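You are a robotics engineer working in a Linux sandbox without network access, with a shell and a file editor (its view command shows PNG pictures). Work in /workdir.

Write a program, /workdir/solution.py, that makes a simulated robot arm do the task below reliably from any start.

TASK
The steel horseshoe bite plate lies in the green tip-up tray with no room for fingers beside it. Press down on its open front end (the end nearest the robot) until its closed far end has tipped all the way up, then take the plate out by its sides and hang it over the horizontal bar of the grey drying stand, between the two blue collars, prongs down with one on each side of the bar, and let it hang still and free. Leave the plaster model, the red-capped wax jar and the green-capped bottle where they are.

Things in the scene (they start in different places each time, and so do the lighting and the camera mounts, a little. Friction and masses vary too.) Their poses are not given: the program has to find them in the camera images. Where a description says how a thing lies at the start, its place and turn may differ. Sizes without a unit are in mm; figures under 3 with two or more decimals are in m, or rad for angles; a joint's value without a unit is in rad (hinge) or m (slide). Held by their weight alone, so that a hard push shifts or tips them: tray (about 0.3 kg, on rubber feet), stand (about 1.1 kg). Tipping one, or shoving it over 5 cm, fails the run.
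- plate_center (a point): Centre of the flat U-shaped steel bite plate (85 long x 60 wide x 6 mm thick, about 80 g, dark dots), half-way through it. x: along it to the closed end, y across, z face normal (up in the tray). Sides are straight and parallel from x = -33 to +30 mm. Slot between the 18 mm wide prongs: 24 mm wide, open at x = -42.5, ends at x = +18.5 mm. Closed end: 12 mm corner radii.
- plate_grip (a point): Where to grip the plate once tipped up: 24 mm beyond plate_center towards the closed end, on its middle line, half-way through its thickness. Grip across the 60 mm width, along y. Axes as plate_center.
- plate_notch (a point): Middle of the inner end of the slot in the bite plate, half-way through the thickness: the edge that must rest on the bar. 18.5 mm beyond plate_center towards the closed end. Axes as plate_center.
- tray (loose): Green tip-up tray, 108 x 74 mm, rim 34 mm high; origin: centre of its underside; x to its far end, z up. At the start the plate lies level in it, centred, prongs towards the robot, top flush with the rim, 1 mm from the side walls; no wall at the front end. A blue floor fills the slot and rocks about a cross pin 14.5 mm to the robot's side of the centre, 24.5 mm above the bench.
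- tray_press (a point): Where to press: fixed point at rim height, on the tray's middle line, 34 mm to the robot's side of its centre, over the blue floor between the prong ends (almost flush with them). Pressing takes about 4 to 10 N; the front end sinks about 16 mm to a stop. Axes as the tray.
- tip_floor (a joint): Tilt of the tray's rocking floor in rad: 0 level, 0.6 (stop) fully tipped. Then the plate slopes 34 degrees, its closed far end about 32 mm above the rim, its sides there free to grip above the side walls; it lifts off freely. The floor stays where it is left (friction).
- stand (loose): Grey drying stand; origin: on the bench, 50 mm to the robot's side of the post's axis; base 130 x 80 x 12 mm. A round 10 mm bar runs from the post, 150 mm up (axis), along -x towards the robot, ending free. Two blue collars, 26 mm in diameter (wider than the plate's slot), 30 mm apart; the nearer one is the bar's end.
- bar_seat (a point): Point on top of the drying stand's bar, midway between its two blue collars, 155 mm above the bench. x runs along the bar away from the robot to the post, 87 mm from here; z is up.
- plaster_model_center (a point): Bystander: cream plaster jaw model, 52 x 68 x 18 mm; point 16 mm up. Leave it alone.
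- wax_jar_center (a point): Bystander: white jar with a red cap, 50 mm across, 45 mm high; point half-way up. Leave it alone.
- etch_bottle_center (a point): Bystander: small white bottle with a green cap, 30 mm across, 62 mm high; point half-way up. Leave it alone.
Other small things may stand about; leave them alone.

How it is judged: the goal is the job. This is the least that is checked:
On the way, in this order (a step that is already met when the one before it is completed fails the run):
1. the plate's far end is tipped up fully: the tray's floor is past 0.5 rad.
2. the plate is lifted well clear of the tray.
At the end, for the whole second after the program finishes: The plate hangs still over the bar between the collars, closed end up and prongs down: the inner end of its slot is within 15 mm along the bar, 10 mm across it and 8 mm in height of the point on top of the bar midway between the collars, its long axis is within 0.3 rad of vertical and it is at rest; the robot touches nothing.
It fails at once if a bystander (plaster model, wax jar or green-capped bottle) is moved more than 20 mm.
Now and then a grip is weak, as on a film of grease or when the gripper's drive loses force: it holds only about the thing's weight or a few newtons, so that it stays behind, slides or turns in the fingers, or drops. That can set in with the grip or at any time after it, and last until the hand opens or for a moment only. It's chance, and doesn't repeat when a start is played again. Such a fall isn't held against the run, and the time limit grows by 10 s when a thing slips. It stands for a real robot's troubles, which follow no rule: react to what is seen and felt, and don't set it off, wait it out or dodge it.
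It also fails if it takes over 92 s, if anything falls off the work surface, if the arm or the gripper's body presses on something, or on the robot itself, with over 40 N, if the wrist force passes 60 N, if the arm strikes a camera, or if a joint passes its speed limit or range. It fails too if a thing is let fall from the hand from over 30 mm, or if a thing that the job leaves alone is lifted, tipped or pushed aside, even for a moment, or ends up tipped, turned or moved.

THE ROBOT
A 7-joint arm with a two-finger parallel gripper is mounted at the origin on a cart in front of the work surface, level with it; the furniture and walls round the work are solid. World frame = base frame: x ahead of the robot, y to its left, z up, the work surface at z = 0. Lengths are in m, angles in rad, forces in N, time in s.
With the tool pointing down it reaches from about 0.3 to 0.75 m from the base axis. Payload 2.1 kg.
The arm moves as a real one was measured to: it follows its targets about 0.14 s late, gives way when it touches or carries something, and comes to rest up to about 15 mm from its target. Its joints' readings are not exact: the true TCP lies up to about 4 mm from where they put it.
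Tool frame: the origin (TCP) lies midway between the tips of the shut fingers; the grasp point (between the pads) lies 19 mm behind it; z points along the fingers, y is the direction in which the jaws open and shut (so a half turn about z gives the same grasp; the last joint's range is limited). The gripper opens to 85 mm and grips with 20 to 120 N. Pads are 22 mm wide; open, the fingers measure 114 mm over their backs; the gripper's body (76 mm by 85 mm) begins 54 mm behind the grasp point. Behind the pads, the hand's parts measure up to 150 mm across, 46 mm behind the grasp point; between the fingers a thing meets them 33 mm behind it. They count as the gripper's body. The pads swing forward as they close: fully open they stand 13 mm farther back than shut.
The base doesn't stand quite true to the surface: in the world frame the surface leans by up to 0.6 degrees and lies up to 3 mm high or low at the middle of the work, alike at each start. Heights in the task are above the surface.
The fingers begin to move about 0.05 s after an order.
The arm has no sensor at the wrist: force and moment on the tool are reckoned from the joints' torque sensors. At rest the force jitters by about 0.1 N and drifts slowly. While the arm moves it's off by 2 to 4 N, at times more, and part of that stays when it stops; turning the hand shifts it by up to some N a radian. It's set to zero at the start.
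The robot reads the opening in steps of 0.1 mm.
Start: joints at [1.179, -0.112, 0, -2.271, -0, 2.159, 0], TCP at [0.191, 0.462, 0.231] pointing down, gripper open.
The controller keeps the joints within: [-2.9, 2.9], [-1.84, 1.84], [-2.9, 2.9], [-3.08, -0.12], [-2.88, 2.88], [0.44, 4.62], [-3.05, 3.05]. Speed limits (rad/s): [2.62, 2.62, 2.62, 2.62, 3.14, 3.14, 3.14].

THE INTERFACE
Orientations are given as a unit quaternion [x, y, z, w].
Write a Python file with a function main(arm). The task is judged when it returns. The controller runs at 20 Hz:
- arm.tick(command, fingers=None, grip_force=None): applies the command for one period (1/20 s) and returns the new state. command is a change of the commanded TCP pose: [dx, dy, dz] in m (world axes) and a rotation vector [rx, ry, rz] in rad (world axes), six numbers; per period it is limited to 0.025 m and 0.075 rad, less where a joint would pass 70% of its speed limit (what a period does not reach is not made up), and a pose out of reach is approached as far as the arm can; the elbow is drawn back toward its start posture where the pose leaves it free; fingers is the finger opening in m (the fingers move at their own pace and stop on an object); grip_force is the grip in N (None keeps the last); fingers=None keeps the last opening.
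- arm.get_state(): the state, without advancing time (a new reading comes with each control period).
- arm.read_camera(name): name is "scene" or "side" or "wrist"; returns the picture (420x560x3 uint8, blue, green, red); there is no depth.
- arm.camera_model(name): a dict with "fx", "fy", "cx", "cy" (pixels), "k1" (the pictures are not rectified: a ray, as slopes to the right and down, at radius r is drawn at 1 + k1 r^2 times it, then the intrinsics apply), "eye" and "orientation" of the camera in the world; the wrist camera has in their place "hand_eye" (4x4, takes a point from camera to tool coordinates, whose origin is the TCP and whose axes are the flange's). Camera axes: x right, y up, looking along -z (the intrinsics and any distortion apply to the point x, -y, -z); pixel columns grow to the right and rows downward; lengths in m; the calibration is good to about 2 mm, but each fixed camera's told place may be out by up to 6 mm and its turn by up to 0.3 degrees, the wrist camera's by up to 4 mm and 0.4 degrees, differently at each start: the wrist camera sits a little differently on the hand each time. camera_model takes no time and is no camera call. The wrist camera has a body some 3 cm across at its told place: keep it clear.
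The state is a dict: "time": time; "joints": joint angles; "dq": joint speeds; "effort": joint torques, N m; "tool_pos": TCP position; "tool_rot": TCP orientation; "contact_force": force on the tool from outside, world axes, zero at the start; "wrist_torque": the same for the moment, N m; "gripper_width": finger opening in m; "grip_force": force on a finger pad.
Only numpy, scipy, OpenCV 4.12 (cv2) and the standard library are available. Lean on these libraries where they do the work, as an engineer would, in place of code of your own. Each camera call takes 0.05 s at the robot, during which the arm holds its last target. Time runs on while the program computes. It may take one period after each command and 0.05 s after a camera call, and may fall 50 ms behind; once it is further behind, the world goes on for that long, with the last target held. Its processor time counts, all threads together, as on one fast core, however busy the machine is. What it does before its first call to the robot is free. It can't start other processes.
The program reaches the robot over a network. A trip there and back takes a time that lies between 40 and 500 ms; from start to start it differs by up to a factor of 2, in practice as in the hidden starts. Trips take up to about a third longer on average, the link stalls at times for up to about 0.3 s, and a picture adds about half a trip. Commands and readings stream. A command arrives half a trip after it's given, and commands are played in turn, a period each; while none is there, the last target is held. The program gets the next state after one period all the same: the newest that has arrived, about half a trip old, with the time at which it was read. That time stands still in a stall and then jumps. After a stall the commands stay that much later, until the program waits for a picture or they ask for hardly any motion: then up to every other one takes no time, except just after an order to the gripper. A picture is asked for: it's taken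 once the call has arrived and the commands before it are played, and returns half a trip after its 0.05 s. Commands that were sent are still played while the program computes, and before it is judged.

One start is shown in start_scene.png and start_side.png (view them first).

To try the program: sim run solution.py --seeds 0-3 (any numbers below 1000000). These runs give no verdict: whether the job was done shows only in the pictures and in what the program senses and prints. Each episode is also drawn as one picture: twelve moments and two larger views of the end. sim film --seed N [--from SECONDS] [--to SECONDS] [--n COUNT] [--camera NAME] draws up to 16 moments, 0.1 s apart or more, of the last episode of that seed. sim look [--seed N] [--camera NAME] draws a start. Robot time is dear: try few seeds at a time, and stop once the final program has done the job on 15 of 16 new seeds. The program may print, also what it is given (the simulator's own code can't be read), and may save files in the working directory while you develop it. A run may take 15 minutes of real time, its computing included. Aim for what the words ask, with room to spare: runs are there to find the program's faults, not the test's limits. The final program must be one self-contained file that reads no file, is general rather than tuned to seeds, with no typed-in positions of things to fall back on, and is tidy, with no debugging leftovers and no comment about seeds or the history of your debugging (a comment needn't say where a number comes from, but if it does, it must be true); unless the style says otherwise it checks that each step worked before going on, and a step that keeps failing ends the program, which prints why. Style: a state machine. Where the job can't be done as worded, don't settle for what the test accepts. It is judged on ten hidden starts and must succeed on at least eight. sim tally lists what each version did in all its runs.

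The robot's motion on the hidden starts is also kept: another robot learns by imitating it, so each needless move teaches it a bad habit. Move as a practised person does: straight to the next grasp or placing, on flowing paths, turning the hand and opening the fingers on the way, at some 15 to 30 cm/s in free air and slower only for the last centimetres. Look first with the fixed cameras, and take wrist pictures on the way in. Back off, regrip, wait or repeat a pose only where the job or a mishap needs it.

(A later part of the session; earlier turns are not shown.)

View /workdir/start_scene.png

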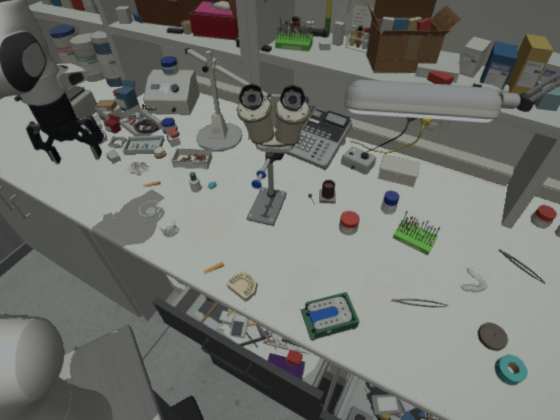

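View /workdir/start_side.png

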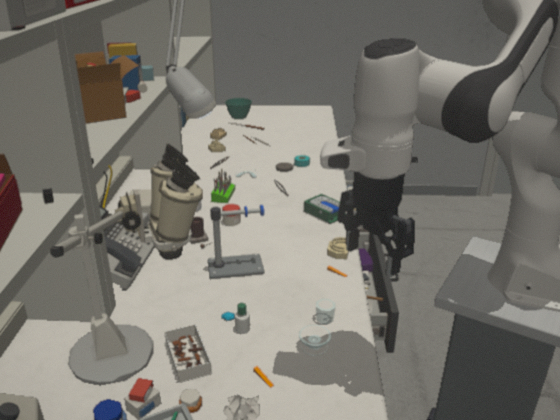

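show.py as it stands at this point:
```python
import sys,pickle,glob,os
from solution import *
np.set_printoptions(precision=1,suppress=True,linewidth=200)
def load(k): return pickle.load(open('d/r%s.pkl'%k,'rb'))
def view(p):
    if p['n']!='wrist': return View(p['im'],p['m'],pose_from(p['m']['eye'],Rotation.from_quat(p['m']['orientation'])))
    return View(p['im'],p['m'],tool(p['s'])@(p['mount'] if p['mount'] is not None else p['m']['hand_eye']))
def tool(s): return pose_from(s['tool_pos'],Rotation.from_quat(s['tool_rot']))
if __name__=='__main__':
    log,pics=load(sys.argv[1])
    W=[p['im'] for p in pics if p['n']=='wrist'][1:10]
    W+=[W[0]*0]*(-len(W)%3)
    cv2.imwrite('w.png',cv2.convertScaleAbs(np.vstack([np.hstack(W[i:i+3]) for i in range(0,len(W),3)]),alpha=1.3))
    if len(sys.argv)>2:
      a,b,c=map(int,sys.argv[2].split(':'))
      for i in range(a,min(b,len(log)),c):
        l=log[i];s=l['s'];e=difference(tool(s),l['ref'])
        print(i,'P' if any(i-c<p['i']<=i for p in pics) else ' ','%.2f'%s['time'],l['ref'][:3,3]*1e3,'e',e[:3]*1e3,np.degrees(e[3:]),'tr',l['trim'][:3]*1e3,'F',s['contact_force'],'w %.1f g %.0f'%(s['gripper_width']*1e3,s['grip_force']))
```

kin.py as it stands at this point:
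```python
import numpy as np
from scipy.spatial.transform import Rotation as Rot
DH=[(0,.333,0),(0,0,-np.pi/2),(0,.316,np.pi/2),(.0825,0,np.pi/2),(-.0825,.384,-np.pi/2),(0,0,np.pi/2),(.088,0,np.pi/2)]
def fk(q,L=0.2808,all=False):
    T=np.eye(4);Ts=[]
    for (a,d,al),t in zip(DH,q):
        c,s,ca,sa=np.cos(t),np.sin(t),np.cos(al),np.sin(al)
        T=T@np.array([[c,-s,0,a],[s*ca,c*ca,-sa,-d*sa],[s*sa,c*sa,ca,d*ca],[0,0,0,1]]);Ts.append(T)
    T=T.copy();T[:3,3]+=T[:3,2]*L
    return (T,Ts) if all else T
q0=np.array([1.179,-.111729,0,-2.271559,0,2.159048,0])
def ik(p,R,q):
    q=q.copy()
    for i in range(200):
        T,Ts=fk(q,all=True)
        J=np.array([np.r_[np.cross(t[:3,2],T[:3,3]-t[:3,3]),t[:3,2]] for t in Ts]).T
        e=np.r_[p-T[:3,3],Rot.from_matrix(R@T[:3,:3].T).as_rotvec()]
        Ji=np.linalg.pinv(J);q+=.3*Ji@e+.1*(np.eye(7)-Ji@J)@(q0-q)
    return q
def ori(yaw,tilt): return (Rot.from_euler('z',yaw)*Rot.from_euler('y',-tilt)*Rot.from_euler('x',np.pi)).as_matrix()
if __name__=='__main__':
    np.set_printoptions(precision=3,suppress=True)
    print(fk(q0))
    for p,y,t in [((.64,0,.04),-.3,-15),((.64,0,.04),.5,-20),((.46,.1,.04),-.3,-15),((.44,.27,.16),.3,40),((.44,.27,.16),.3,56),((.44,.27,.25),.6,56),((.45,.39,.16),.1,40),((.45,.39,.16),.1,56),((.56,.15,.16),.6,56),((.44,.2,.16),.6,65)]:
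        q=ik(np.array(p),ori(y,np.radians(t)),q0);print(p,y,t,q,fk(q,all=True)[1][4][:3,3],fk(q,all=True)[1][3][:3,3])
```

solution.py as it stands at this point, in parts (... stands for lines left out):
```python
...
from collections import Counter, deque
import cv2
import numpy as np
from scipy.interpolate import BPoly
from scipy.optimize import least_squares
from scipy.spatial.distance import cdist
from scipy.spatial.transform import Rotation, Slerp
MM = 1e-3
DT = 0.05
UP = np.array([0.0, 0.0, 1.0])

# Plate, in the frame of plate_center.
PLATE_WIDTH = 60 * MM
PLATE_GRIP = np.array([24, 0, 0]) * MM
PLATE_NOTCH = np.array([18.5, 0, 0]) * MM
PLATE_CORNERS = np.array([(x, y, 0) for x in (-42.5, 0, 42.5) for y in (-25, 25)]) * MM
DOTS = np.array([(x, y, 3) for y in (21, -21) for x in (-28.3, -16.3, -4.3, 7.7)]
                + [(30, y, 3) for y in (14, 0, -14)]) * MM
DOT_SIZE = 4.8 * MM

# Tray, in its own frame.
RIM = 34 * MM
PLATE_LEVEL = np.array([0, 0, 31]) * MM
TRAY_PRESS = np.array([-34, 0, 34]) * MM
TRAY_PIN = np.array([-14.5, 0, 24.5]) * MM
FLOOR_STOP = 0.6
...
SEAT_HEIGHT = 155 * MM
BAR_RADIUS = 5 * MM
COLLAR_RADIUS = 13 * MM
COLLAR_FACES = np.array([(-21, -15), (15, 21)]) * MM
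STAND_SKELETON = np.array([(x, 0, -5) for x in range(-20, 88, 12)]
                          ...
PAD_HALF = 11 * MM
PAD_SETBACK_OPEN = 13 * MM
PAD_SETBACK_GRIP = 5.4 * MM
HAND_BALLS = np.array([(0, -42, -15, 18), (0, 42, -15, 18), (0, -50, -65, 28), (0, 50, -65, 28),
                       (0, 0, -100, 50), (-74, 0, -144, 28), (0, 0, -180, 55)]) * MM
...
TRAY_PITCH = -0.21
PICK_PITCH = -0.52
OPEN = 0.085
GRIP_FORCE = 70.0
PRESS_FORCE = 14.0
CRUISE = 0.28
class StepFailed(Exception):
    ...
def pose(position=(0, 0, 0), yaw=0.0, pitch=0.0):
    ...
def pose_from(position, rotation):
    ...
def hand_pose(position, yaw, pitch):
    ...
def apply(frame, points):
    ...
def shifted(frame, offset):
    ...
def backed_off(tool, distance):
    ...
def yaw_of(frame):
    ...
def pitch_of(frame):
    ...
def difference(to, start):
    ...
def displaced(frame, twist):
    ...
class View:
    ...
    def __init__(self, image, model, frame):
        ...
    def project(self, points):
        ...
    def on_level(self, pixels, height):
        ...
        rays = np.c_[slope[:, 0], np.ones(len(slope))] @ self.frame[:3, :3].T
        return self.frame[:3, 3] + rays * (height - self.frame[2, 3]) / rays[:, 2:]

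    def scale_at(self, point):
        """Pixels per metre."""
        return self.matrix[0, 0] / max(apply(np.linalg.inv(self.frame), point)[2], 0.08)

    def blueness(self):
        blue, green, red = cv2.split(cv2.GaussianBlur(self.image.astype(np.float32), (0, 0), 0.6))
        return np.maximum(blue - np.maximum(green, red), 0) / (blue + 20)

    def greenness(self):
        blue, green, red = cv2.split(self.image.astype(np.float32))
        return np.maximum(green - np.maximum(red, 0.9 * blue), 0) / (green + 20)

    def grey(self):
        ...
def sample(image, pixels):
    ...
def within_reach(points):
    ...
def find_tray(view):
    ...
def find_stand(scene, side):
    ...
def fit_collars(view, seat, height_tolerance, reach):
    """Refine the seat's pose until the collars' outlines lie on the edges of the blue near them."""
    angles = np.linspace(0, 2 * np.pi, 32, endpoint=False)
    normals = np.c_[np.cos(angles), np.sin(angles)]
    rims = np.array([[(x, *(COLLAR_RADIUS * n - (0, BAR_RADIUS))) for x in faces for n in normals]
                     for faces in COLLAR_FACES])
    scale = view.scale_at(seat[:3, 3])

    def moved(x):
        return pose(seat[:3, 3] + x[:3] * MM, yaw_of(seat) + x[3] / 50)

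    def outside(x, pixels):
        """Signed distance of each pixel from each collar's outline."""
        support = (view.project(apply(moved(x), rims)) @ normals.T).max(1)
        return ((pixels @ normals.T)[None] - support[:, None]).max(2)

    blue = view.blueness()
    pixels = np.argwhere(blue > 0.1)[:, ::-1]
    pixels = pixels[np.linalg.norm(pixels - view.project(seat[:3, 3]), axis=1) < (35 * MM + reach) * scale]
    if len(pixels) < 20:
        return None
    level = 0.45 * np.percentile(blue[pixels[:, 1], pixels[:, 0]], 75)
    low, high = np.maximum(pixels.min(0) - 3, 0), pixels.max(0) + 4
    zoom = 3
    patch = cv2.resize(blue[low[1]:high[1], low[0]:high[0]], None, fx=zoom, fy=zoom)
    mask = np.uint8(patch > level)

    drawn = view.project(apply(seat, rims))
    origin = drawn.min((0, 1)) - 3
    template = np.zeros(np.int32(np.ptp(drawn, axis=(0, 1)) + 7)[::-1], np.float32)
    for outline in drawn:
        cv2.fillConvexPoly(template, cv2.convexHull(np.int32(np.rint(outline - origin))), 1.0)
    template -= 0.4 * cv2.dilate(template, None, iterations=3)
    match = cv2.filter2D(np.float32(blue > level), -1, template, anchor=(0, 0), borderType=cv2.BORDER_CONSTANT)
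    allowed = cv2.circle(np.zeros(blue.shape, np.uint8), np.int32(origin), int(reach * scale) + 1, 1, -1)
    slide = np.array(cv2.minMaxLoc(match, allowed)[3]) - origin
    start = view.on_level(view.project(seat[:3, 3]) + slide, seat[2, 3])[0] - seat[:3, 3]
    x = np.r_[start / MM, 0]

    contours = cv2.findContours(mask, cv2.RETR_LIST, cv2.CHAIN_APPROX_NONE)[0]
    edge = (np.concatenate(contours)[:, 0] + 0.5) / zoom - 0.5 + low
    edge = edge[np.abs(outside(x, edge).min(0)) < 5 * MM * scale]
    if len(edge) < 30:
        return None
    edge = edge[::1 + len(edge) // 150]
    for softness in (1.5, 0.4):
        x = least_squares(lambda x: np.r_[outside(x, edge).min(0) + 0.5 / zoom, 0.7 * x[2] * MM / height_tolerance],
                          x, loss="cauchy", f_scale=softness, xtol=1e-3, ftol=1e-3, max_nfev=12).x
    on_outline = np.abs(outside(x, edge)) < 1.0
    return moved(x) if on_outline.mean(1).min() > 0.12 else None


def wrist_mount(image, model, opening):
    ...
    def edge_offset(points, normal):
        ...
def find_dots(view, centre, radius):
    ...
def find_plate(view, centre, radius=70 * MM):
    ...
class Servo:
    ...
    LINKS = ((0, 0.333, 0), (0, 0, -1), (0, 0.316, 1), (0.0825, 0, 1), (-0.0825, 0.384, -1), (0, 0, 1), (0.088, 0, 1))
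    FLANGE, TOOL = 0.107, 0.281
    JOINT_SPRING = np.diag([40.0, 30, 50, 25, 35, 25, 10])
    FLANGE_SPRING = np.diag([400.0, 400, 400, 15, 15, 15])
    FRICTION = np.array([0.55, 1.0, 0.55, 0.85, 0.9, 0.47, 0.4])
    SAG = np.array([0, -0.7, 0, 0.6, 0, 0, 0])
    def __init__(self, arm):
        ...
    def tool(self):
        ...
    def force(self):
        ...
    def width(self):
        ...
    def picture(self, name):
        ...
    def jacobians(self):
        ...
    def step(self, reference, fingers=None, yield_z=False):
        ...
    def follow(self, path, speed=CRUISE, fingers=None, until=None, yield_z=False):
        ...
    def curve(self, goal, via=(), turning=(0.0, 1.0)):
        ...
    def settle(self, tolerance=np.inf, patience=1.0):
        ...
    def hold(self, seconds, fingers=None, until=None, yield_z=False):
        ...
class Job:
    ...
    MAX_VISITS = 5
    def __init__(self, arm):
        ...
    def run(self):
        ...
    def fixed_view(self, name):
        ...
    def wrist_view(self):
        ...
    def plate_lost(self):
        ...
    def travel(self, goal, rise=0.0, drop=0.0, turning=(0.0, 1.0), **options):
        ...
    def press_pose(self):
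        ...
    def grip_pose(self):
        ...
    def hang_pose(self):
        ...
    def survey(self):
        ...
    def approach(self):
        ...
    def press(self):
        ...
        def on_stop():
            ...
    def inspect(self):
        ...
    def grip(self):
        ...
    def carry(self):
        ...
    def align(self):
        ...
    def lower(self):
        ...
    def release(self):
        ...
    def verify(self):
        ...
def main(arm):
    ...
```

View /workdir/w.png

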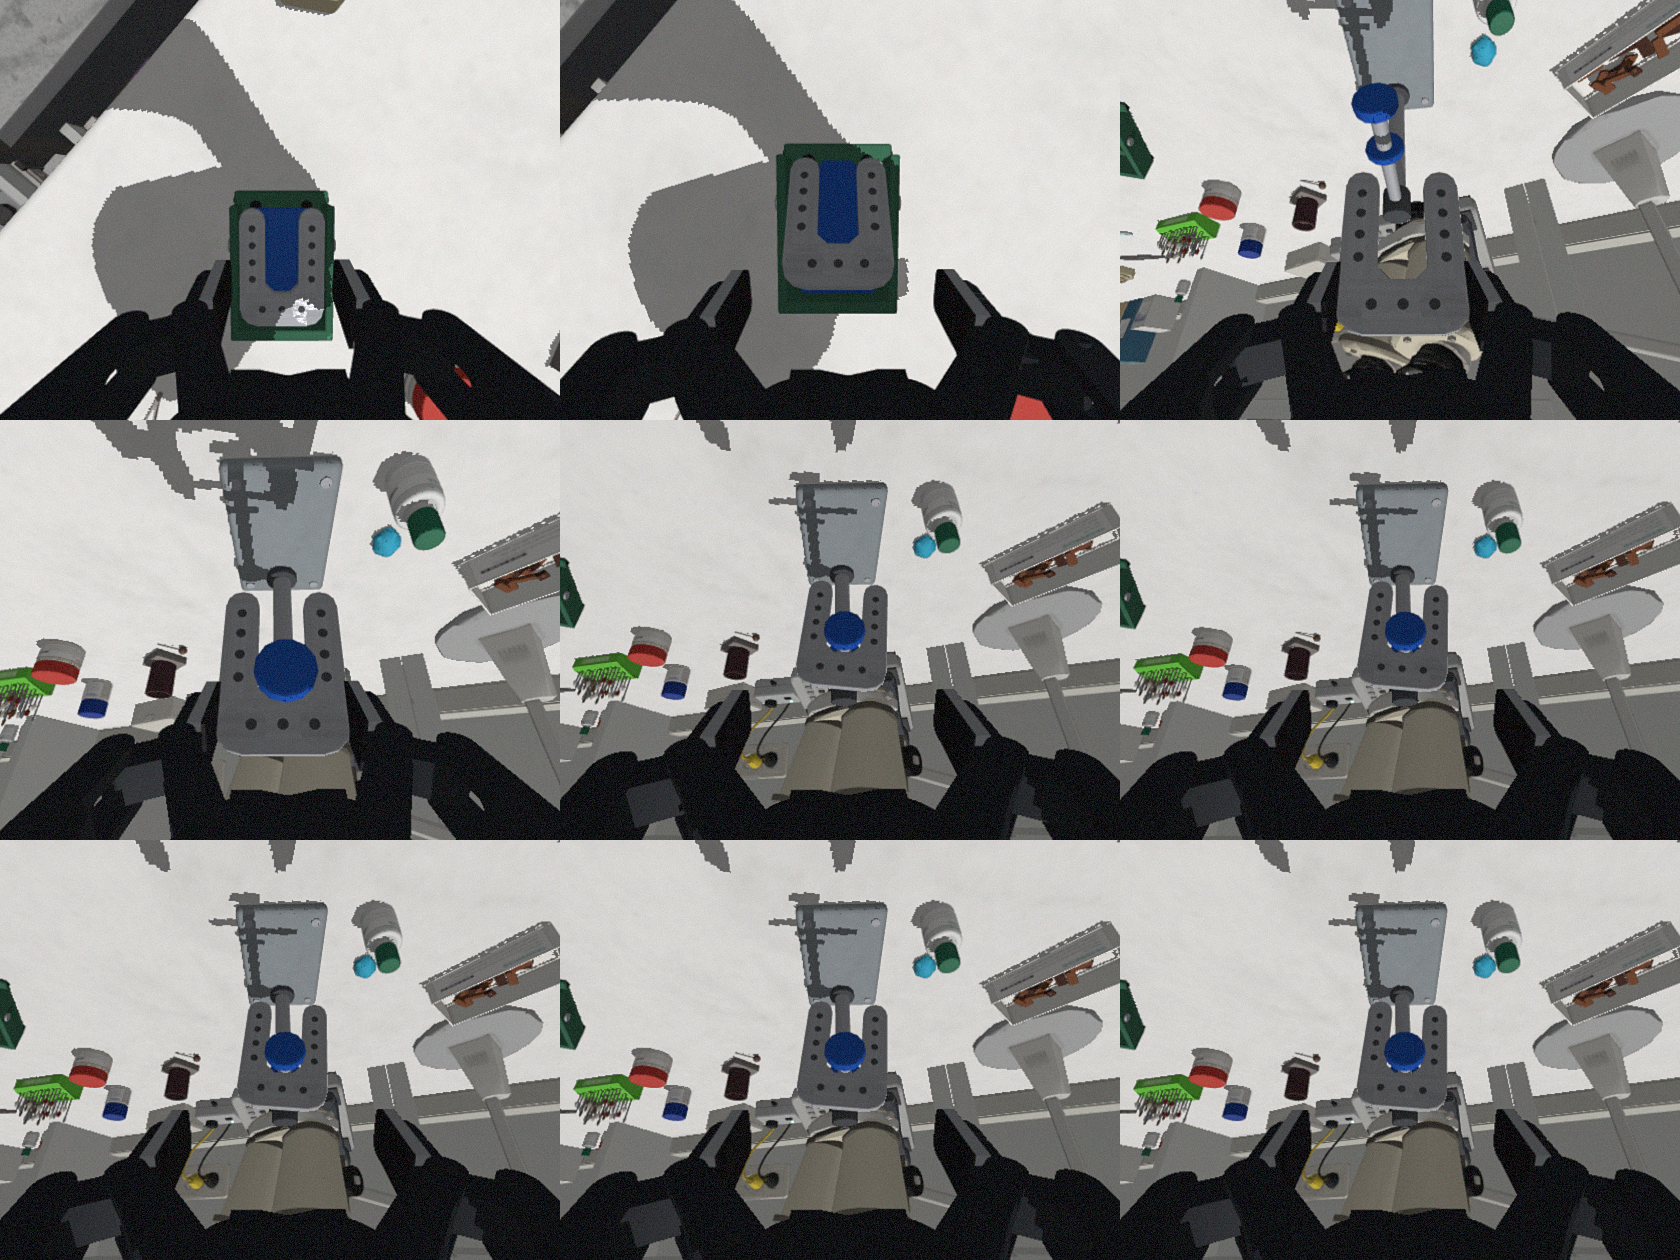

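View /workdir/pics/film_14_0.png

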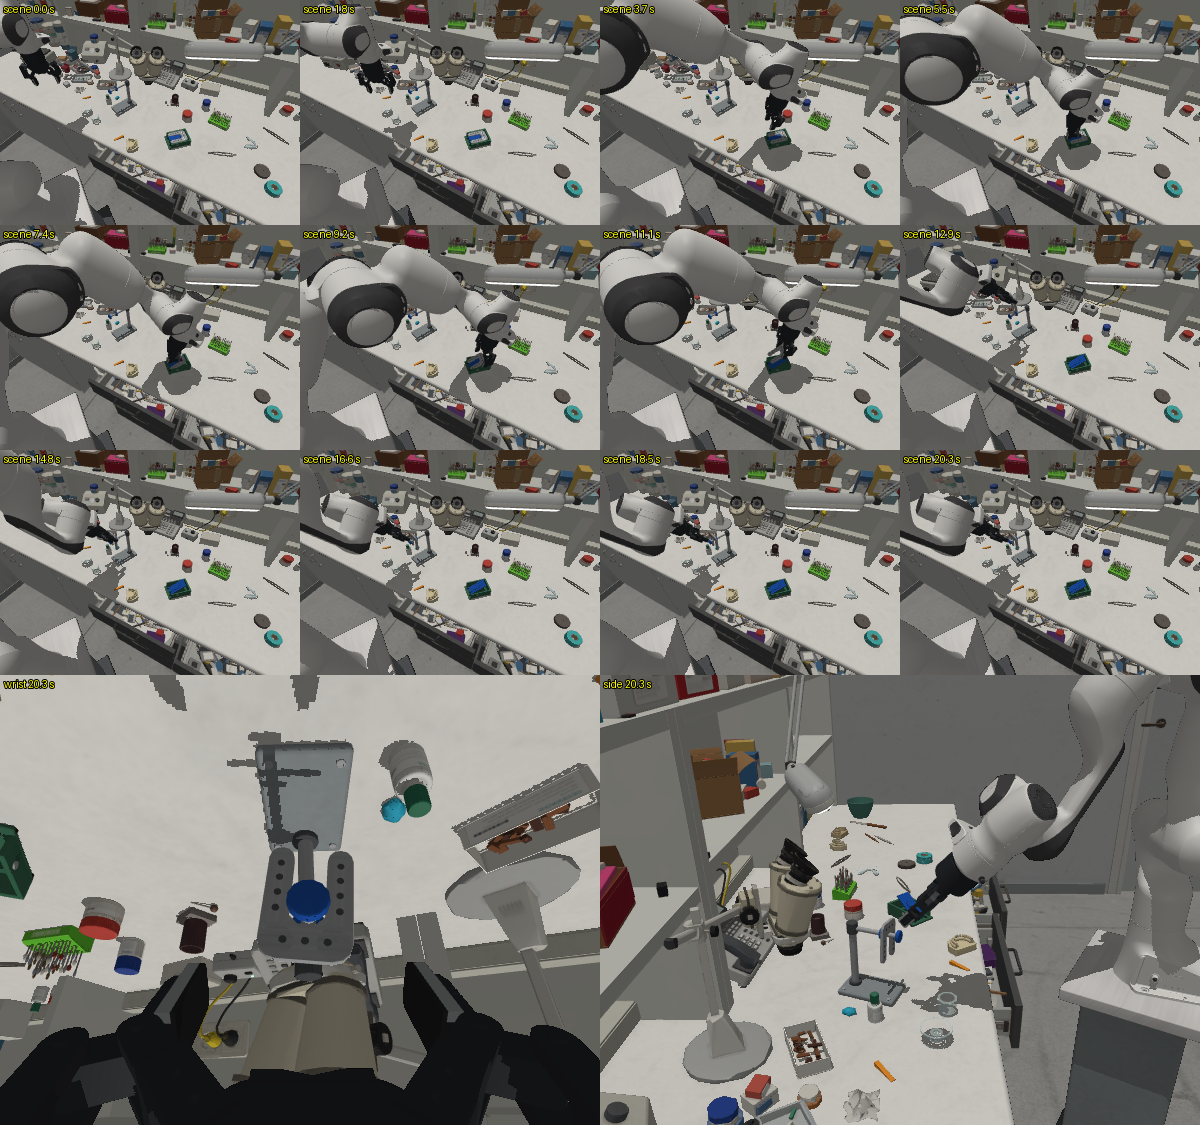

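```bash
cd /workdir; cat > cal.py <<'E'
from show import *
np.set_printoptions(precision=2)
log,pics=load('259143')
W=[p for p in pics if p['n']=='wrist']
outs=[]
for p,c in ((W[1],apply(W[1]['tray'],PLATE_LEVEL)),(W[2],W[2]['plate'][:3,3]),(W[3],(tool(W[3]['s'])@W[3]['held'])[:3,3]),(W[4],(tool(W[4]['s'])@W[4]['held'])[:3,3])):
    v=view(p);P=find_plate(v,c);sp=find_dots(v,c,.07)
    print('pos',P[:3,3]*1e3,'yaw %.3f pitch %.3f'%(yaw_of(P),pitch_of(P)),'in hand',(np.linalg.inv(tool(p['s']))@P)[:3,3]*1e3)
    v2=view(p);v2.frame=np.linalg.inv(P)@v.frame;q=v2.on_level(sp,.003);g=cdist(DOTS,q);print(((q[g.argmin(1)]-DOTS)[:,:2]*1e3).T)
    g=v.grey()
    def edge(pt,n):
        s=np.arange(-2,2.01,.05);pr=sample(g,v.project(apply(P,(np.array(pt)+s[:,None]*n)*MM))[None])[0];d=abs(np.gradient(pr));d=np.maximum(d-.4*d.max(),0);return (d*s).sum()/d.sum()
    X,Y=np.eye(3)[:2]
    print('side+',np.array([edge((x,30,3),Y) for x in (-30,-15,0,15,28)]),'side-',np.array([edge((x,-30,3),-Y) for x in (-30,-15,0,15,28)]))
    print('slot+',np.array([edge((x,12,3),Y) for x in (-30,-15,0,10)]),'slot-',np.array([edge((x,-12,3),-Y) for x in (-30,-15,0,10)]))
    print('end',np.array([edge((42.5,y,3),X) for y in (-12,0,12)]),'notch',edge((18.5,0,3),X),'tips',edge((-42.5,21,3),X),edge((-42.5,-21,3),X))
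print(W[3]['held'][:3,3]*1e3)
p=W[3];v=view(p);s=W[4]['seat'];z=6
im=cv2.resize(p['im'],None,fx=z,fy=z,interpolation=cv2.INTER_CUBIC)
for x in COLLAR_FACES.ravel():
  for a in np.linspace(0,6.28,50):
    u=v.project(apply(s,(x,.013*np.cos(a),.013*np.sin(a)-.005)));cv2.circle(im,np.int32((u+.5)*z),1,(0,255,255),-1)
cv2.imwrite('z.png',cv2.convertScaleAbs(im[60*z:190*z,210*z:310*z],alpha=1.5))
E
python3 cal.py
```

View /workdir/z.png

```text
pos [608.69  31.76  33.14] yaw -0.291 pitch -0.027 in hand [25.86 -0.89 61.93]
[[-0.07 -0.06  0.07  0.16 -0.04 -0.04  0.04  0.13  0.07 -0.42  0.17]
 [-0.09 -0.03  0.01  0.05  0.05  0.04  0.01  0.01  0.2  -0.29  0.02]]
side+ [-0.09  0.02  0.11  0.15  0.2 ] side- [-0.15 -0.13 -0.16 -0.04  0.15]
slot+ [-0.46 -0.42 -0.28 -0.43] slot- [-0.29 -0.16 -0.3  -0.36]
end [0.22 0.31 0.37] notch -1.7306261683002933 tips -0.43120433456146273 -0.5673924032126167
pos [601.75  33.7   40.02] yaw -0.291 pitch 0.608 in hand [-20.68   1.96  34.76]
[[-0.08  0.    0.07  0.14 -0.07 -0.02  0.1   0.12 -0.09 -0.05 -0.1 ]
 [ 0.03  0.02  0.06 -0.   -0.04 -0.05 -0.04  0.04 -0.02  0.01 -0.01]]
side+ [ 0.02  0.07 -0.02 -0.08  1.04] side- [ 0.13 -0.   -0.09 -0.07  0.41]
slot+ [-0.3  -0.29 -0.49 -0.43] slot- [-0.34 -0.44 -0.34 -0.35]
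end [1.69 1.69 1.69] notch -0.10207929414552606 tips -0.24087181807134572 0.022714534036442198
pos [454.26 383.6  225.96] yaw 0.036 pitch 1.565 in hand [-16.56  -0.     3.45]
[[-0.07  0.05  0.07  0.11 -0.09  0.01  0.1   0.13 -0.08 -0.1  -0.08]
 [ 0.07  0.06  0.07 -0.01 -0.04 -0.11 -0.04  0.   -0.    0.    0.01]]
side+ [ 0.01  0.37 -0.31 -0.9  -0.93] side- [ 0.03 -0.04 -0.04 -0.38 -0.99]
slot+ [-0.54 -0.92 -1.12 -0.48] slot- [-0.42 -0.78 -0.1  -1.43]
end [ 0.46  0.17 -0.02] notch 0.11284314764561233 tips 0.24713262193327362 0.24904117782150334
pos [455.26 370.86 138.13] yaw 0.147 pitch 1.576 in hand [-16.49  -0.01   3.48]
[[-0.09  0.04  0.12  0.13 -0.1  -0.02  0.11  0.17 -0.12 -0.11 -0.08]
 [ 0.07  0.06  0.02  0.05 -0.05 -0.09 -0.   -0.04  0.01 -0.   -0.01]]
side+ [ 0.02  0.01 -0.01 -0.95 -0.95] side- [ 0.08 -0.04 -0.   -0.55 -0.95]
slot+ [-0.52 -0.58  0.19  0.77] slot- [-0.17 -0.21  1.33  0.25]
end [0.   0.32 0.09] notch -0.36997653847715734 tips -0.008465697638278475 -0.016306994242878008
[-16.67   0.14   2.63]
```

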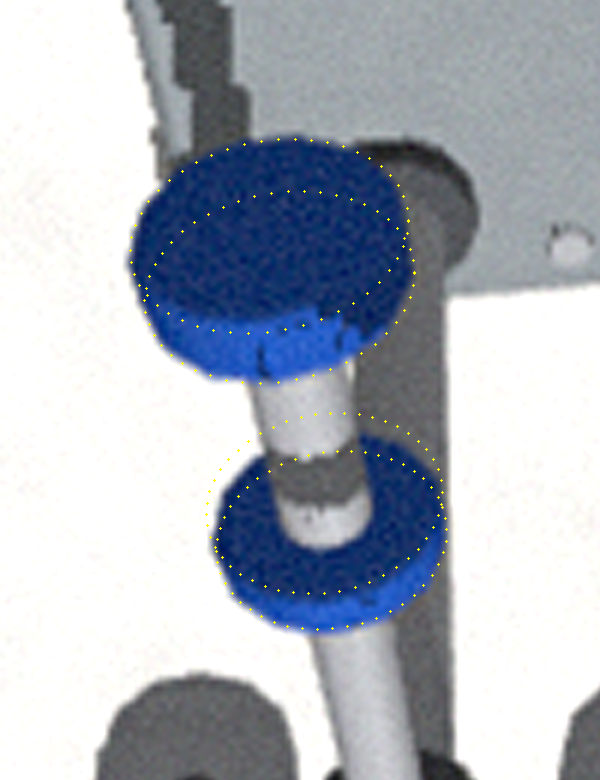

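```bash
cd /workdir; python3 - <<'E'
s=open('solution.py').read()
s=s.replace("(-28.3, -16.3, -4.3, 7.7)","(-28, -16, -4, 8)")
s=s.replace('''    def blueness(self):
        blue, green, red = cv2.split(cv2.GaussianBlur(self.image.astype(np.float32), (0, 0), 0.6))
        return np.maximum(blue - np.maximum(green, red), 0) / (blue + 20)
''','''    def blueness(self, relative=True):
        """Excess of blue; the relative form is alike in light and shade, the other is linear across an edge."""
        blue, green, red = cv2.split(cv2.GaussianBlur(self.image.astype(np.float32), (0, 0), 0.6))
        return np.maximum(blue - np.maximum(green, red), 0) / (blue + 20 if relative else 1)
''')
s=s.replace('''    patch = cv2.resize(blue[low[1]:high[1], low[0]:high[0]], None, fx=zoom, fy=zoom)
    mask = np.uint8(patch > level)
''','''    window = np.s_[low[1]:high[1], low[0]:high[0]]
    excess, around = view.blueness(relative=False)[window], np.ones((5, 5))
    patch = excess / (cv2.dilate(excess, around) + 1) * (cv2.dilate(blue[window], around) > 1.3 * level)
    mask = np.uint8(cv2.resize(patch, None, fx=zoom, fy=zoom) > 0.48)
''')
open('solution.py','w').write(s)
E
cat > cal2.py <<'E'
from show import *
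import solution as S
np.set_printoptions(precision=2)
log,pics=load('259143')
W=[p for p in pics if p['n']=='wrist']
_,ep=pickle.load(open(sorted(glob.glob('d/e*.pkl'))[0],'rb'));ep=[p for p in ep if p[0]=='wrist']
V=[view(W[3])]+[View(p[1],p[2],tool(p[3])@W[3]['mount']) for p in (ep[1],ep[-1])]
ls=S.least_squares
def spy(*a,**k):
    r=ls(*a,**k);spy.c=r.cost/len(r.fun);return r
S.least_squares=spy
P=find_plate(view(W[4]),W[4]['seat'][:3,3]);print('notch',apply(P,PLATE_NOTCH)*1e3)
for a,b,g in [(6,6,15),(6,4,15),(5,4,15),(7,4,15),(8,4,15),(6,3,15),(6,5,15),(6,4,14),(6,4,16)]:
    S.COLLAR_FACES=np.array([(-g-a,-g),(g,g+b)])*MM;o=[]
    for v in V:
        s=fit_collars(v,W[4]['seat'],.02,.03);o+=[s[:3,3]*1e3,'%.3f c=%.3f'%(yaw_of(s),spy.c)]
    print(a,b,g,*o)
E
python3 cal2.py; python3 cal.py | grep -A2 pos
```

```text
notch [455.08 370.85 156.51]
6 6 15 [452.52 370.23 152.74] 0.151 c=0.101 [454.16 376.97 146.92] 0.148 c=0.083 [451.04 375.11 149.48] 0.153 c=0.096
pos [608.47  31.82  33.21] yaw -0.291 pitch -0.011 in hand [25.63 -0.89 61.91]
[[-0.03 -0.04  0.04  0.07  0.   -0.02  0.02  0.04  0.11 -0.38  0.2 ]
 [-0.05 -0.    0.01  0.04  0.01  0.03  0.01  0.03  0.17 -0.3   0.06]]
--
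pos [601.56  33.76  40.04] yaw -0.291 pitch 0.600 in hand [-20.87   1.96  34.78]
[[ 0.01 -0.   -0.01 -0.    0.02 -0.02  0.02 -0.02 -0.    0.03 -0.01]
 [-0.02 -0.01  0.04 -0.01  0.01 -0.02 -0.02  0.05 -0.01  0.01 -0.02]]
--
pos [454.04 383.58 225.84] yaw 0.035 pitch 1.558 in hand [-16.8    0.     3.38]
[[-0.    0.04 -0.01 -0.03 -0.01  0.    0.01 -0.01  0.01 -0.01  0.01]
 [ 0.    0.01  0.04 -0.03  0.03 -0.06 -0.01  0.03 -0.01 -0.    0.01]]
--
pos [455.04 370.82 138.01] yaw 0.146 pitch 1.568 in hand [-16.73  -0.     3.41]
[[-0.02  0.03  0.04 -0.02 -0.02 -0.03  0.02  0.03 -0.03 -0.02  0.02]
 [ 0.    0.01 -0.02  0.02  0.01 -0.04  0.04 -0.01  0.01 -0.01 -0.01]]
Traceback (most recent call last):
  File "/workdir/cal2.py", line 16, in <module>
    s=fit_collars(v,W[4]['seat'],.02,.03);o+=[s[:3,3]*1e3,'%.3f c=%.3f'%(yaw_of(s),spy.c)]
                                              ~^^^^^^
TypeError: 'NoneType' object is not subscriptable
```

```bash
cd /workdir; python3 - <<'E'
s=open('solution.py').read()
s=s.replace('''        x = least_squares(lambda x: np.r_[outside(x, edge).min(0) + 0.5 / zoom, 0.7 * x[2] * MM / height_tolerance],
                          x, loss="cauchy", f_scale=softness, xtol=1e-3, ftol=1e-3, max_nfev=12).x
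''','''        x += least_squares(lambda change: misfit(x + change, edge), np.zeros(4), x_scale=3.0, loss="cauchy",
                           f_scale=softness, xtol=1e-3, ftol=1e-3, max_nfev=12).x
''')
s=s.replace('''    blue = view.blueness()
    pixels = np.argwhere(blue > 0.1)''','''    def misfit(x, pixels):
        return np.r_[outside(x, pixels).min(0) + 0.5 / zoom, 0.7 * x[2] * MM / height_tolerance]

    zoom = 3
    blue = view.blueness()
    pixels = np.argwhere(blue > 0.1)''').replace("    zoom = 3\n    window","    window")
open('solution.py','w').write(s)
E
python3 cal2.py
```

```text
notch [455.08 370.85 156.51]
6 6 15 [452.52 370.23 152.73] 0.151 c=0.101 [454.16 376.97 146.92] 0.148 c=0.083 [451.04 375.11 149.49] 0.153 c=0.096
Traceback (most recent call last):
  File "/workdir/cal2.py", line 16, in <module>
    s=fit_collars(v,W[4]['seat'],.02,.03);o+=[s[:3,3]*1e3,'%.3f c=%.3f'%(yaw_of(s),spy.c)]
                                              ~^^^^^^
TypeError: 'NoneType' object is not subscriptable
```

```bash
cd /workdir; sed 's/^    on_outline = .*/&; print(slide,start,x,len(edge),on_outline.mean(1))/' solution.py > /tmp/solution.py; cp show.py cal2.py /tmp/; python3 /tmp/cal2.py 2>&1 | head
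```

```text
notch [455.08 370.85 156.51]
[0.68 0.3 ] [0. 0. 0.] [ 0.71 -0.08 -0.88  0.24] 135 [0.57 0.25]
[ 2.17 -1.79] [-0.  0.  0.] [ 2.34  6.66 -6.69  0.07] 121 [0.5 0.3]
[ 5.   -2.95] [-0.  0.  0.] [-0.78  4.8  -4.13  0.31] 129 [0.52 0.26]
6 6 15 [452.52 370.23 152.73] 0.151 c=0.101 [454.16 376.97 146.92] 0.148 c=0.083 [451.04 375.11 149.49] 0.153 c=0.096
[0.68 1.3 ] [0. 0. 0.] [ 0.7  -0.09 -0.92  0.24] 136 [0.57 0.1 ]
Traceback (most recent call last):
  File "/tmp/cal2.py", line 16, in <module>
    s=fit_collars(v,W[4]['seat'],.02,.03);o+=[s[:3,3]*1e3,'%.3f c=%.3f'%(yaw_of(s),spy.c)]
                                              ~^^^^^^
```

```bash
cd /workdir; cat > cal3.py <<'E'
from show import *
np.set_printoptions(precision=2)
log,pics=load('259143')
W=[p for p in pics if p['n']=='wrist']
_,ep=pickle.load(open(sorted(glob.glob('d/e*.pkl'))[0],'rb'));ep=[p for p in ep if p[0]=='wrist']
V=[view(W[3])]+[View(p[1],p[2],tool(p[3])@W[3]['mount']) for p in (ep[1],ep[-1])]+[view(W[4]),view(W[6])]
seat=W[4]['seat'];an=np.linspace(0,2*np.pi,48,endpoint=False);N=np.c_[np.cos(an),np.sin(an)]
E=[];S0=[]
for k,v in enumerate(V):
    b=v.blueness();e=v.blueness(False);a=np.ones((5,5));m=np.uint8(cv2.resize(e/(cv2.dilate(e,a)+1)*(cv2.dilate(b,a)>.25),None,fx=5,fy=5)>.48)
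    c=(np.concatenate(cv2.findContours(m,cv2.RETR_LIST,cv2.CHAIN_APPROX_NONE)[0])[:,0]+.5)/5-.5
    E.append(c[np.linalg.norm(c-v.project(seat[:3,3]),axis=1)<.035*v.scale_at(seat[:3,3])][::3]);S0.append(fit_collars(v,seat,.02,.03) if k<3 else shifted(seat,[.002,0,.003]))
def res(x):
    g=x[:5]+[6,4,30,13,13];r=[]
    rims=np.array([[(f,*(R*n-(0,5))) for f in fs for n in N] for fs,R in (((-g[2]/2-g[0],-g[2]/2),g[3]),((g[2]/2,g[2]/2+g[1]),g[4]))])*MM
    for k,v in enumerate(V):
        y=x[5+4*k:9+4*k];s=pose(S0[k][:3,3]+y[:3]*MM,yaw_of(S0[k])+y[3]/50)
        h=(v.project(apply(s,rims))@N.T).max(1);r+=list(((E[k]@N.T)[None]-h[:,None]).max(2).min(0)+.1)+[y[3]]
    return np.r_[r,(g[2]-30)*100]
x=np.zeros(25)
for f in (2,.3): x+=least_squares(lambda d:res(x+d),x*0,loss='cauchy',f_scale=f).x
print(x[:5]+[6,4,30,13,13],np.median(abs(res(x))))
for k in range(5): print(S0[k][:3,3]*1e3+x[5+4*k:8+4*k])
E
python3 cal3.py
```

```text
[ 5.89  3.74 30.   11.52 11.5 ] 0.2624202891002483
[440.67 371.   166.26]
[435.98 362.15 167.57]
[439.49 364.86 164.29]
[438.25 369.41 160.83]
[429.77 358.34 166.8 ]
```

```bash
cd /workdir; cat >> cal3.py <<'E'
def res2(x):
    r=res(x)[:-1]
    return np.r_[r,(x[3])*100]
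for f in (2,.3): x+=least_squares(lambda d:res2(x+d),x*0,loss='soft_l1' if f==2 else 'cauchy',f_scale=f).x
print(x[:5]+[6,4,30,13,13],np.median(abs(res(x))))
for k in range(5): print(S0[k][:3,3]*1e3+x[5+4*k:8+4*k])
g=x[:5]+[6,4,30,13,13];o=[]
for k,v in enumerate(V):
    y=x[5+4*k:9+4*k];s=pose(S0[k][:3,3]+y[:3]*MM,yaw_of(S0[k])+y[3]/50);z=5
    im=cv2.convertScaleAbs(cv2.resize(v.image,None,fx=z,fy=z,interpolation=cv2.INTER_CUBIC),alpha=1.5)
    for f in (-g[2]/2-g[0],-g[2]/2,g[2]/2,g[2]/2+g[1]):
        for u in v.project(apply(s,np.c_[np.full(48,f),13*N-(0,5)]*MM)): cv2.circle(im,np.int32((u+.5)*z),1,(0,255,255),-1)
    for u in E[k]: cv2.circle(im,np.int32((u+.5)*z),1,(0,0,255),-1)
    c=np.int32(v.project(s[:3,3])*z);o.append(im[c[1]-330:c[1]+200,c[0]-180:c[0]+180])
cv2.imwrite('z.png',np.hstack(o))
E
python3 cal3.py
```

View /workdir/z.png

```text
[ 5.89  3.74 30.   11.52 11.5 ] 0.2624202891002483
[440.67 371.   166.26]
[435.98 362.15 167.57]
[439.49 364.86 164.29]
[438.25 369.41 160.83]
[429.77 358.34 166.8 ]
[ 6.64  4.22 33.84 13.   12.97] 0.2628353096731644
[457.1  370.41 149.81]
[462.46 382.36 139.72]
[456.69 378.54 144.84]
[454.11 372.28 155.12]
[451.06 361.11 155.65]
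```

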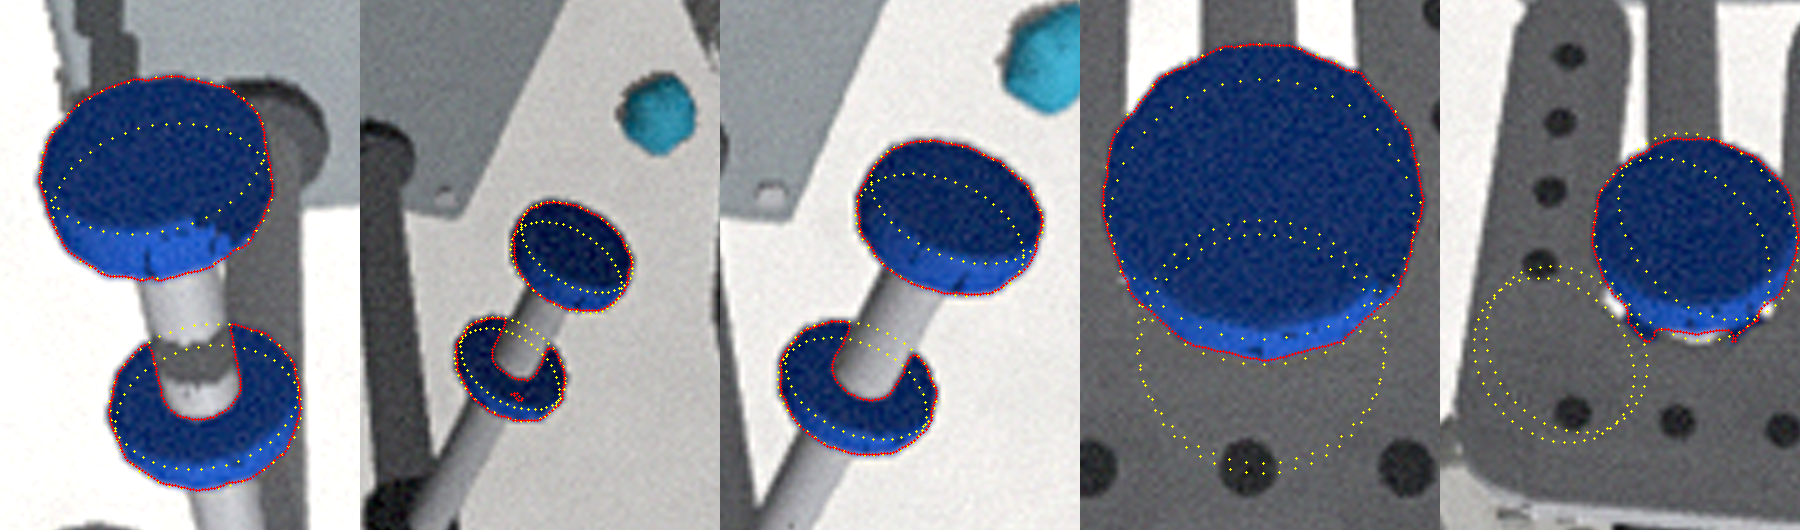

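```bash
cd /workdir; cat > cal4.py <<'E'
exec(open('cal3.py').read().split('def res(x)')[0])
def res(x):
    g=x[:4]+[6,4,30,0];r=[]
    rims=np.array([[(f,*(12.85*n-(0,5))) for f in fs for n in N] for fs in ((-g[2]/2-g[0],-g[2]/2),(g[2]/2,g[2]/2+g[1]))])*MM
    for k,v in enumerate(V[:4]):
        y=x[4+4*k:8+4*k];s=pose(np.array([.455,.371,.156])+y[:3]*MM,.15+y[3]/50)
        h=(v.project(apply(s,rims))@N.T).max(1);r+=list(((E[k]@N.T)[None]-h[:,None]).max(2).min(0)+.1+g[3])+[y[3],y[2]*.5]
    return np.r_[r]
x=np.zeros(20)
x+=least_squares(lambda d:res(x+d),x*0,loss='cauchy',f_scale=2).x
x+=least_squares(lambda d:res(x+d),x*0,loss='cauchy',f_scale=.4).x
print(x[:4]+[6,4,30,0],np.median(abs(res(x))));print(x[4:].reshape(-1,4))
E
python3 cal4.py
```

```text
[ 6.56  4.31 32.14  0.59] 0.23825140145170565
[[-3.77 -0.39 -0.37  0.12]
 [-5.09  1.77 -3.09  0.46]
 [-5.18  2.09 -3.41  0.46]
 [-5.3   0.5   0.6   1.11]]
```

```bash
cd /workdir; cat > id5.py <<'E'
from show import *
import kin
from scipy.ndimage import gaussian_filter1d as gf
np.set_printoptions(precision=3)
rows=[]
for key in sys.argv[1:]:
    log,pics=load(key);P=[p['i'] for p in pics]
    DQ=np.array([l['s']['dq'] for l in log]);A=np.gradient(DQ,axis=0)/DT
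    for i in range(8,len(log)-2):
        if any(-2<i-p<8 for p in P) or abs(log[i+1]['s']['time']-log[i-7]['s']['time']-.4)>.02: continue
        s=log[i]['s']
        if s['grip_force']>0 and s['gripper_width']<.01: continue
        T,Ts=kin.fk(s['joints'],all=True)
        def J(p,n=7): return np.array([np.r_[np.cross(t[:3,2],p-t[:3,3]),t[:3,2]]*(k<n) for k,t in enumerate(Ts)]).T
        Jt,Jf=J(T[:3,3]),J(T[:3,3]-.174*T[:3,2]);Je=J(Ts[3][:3,3],3)
        rows.append((np.array([difference(log[i-d]['cmd'],tool(s)) for d in range(2,7)]),Jt,Jf,Je,DQ[i],A[i],log[i-4]['sl'],s['joints']))
E,Jt,Jf,Je,DQ,A,SL,Q=map(np.array,zip(*rows));print(len(E))
tr=lambda a:a.transpose(0,2,1);mv=lambda M,v:(M@v[...,None])[...,0]
Kp=Servo.JOINT_SPRING+tr(Jf)@Servo.FLANGE_SPRING@Jf;G=Jt@np.linalg.inv(Kp)
sg=np.where(abs(DQ)>.008,np.sign(DQ),SL)
Jv=Jf[:,:3];Ev=Je[:,:3]
cols=[mv(tr(Jf)@np.diag([37,37,37,2,2,2])@Jf,DQ),DQ*[4,6,5,5,3,2,1],mv(tr(Jv)@Jv,A),mv(tr(Ev)@Ev,A),A*[1,1,1,1,0,0,0],A*[0,0,0,0,1,1,1]]+[sg*e for e in np.eye(7)]+[np.ones_like(sg)*e for e in np.eye(7)]+[Jf[:,2]]
w=np.array([1,1,1,.2,.2,.2]);X=np.stack([(mv(G,c)*w).ravel() for c in cols],1)
for d in np.arange(0,3.1,.5):
    k=int(d);y=((E[:,k]*(1-d+k)+E[:,k+1]*(d-k))*w).ravel();x=np.linalg.lstsq(X,y,rcond=None)[0]
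    print(d+2,'%.2f'%(np.std(X@x-y)*1e3),x[:6],x[6:13],x[13:])
E
python3 id5.py 259143
```

```text
233
2.0 2.26 [1.456 1.511 6.489 8.767 0.439 0.106] [1.589 1.191 1.352 0.711 0.855 0.527 0.321] [ 0.842  0.493 -0.675 -0.938 -0.133 -0.11   0.112  3.131]
2.5 1.78 [1.259 1.392 5.799 8.169 0.311 0.067] [1.341 1.199 1.024 0.71  0.858 0.493 0.325] [ 0.695  0.287 -0.482 -0.754 -0.081 -0.117  0.094  2.731]
3.0 1.40 [1.061 1.272 5.109 7.571 0.184 0.029] [1.093 1.208 0.696 0.708 0.861 0.458 0.329] [ 0.548  0.081 -0.289 -0.569 -0.028 -0.124  0.077  2.331]
3.5 1.22 [ 0.853  1.146  4.511  6.776  0.06  -0.007] [0.876 1.192 0.398 0.701 0.843 0.414 0.32 ] [ 0.447 -0.077 -0.155 -0.43   0.026 -0.135  0.069  2.026]
4.0 1.24 [ 0.645  1.021  3.914  5.981 -0.065 -0.043] [0.658 1.175 0.1   0.694 0.825 0.369 0.311] [ 0.345 -0.236 -0.021 -0.29   0.08  -0.146  0.061  1.721]
4.5 1.38 [ 0.428  0.89   3.495  5.015 -0.169 -0.067] [ 0.463  1.129 -0.173  0.684  0.783  0.317  0.292] [ 0.296 -0.371  0.046 -0.177  0.138 -0.158  0.06   1.463]
5.0 1.63 [ 0.212  0.76   3.077  4.048 -0.274 -0.091] [ 0.268  1.084 -0.447  0.674  0.741  0.264  0.273] [ 0.247 -0.507  0.112 -0.065  0.197 -0.17   0.059  1.205]
```

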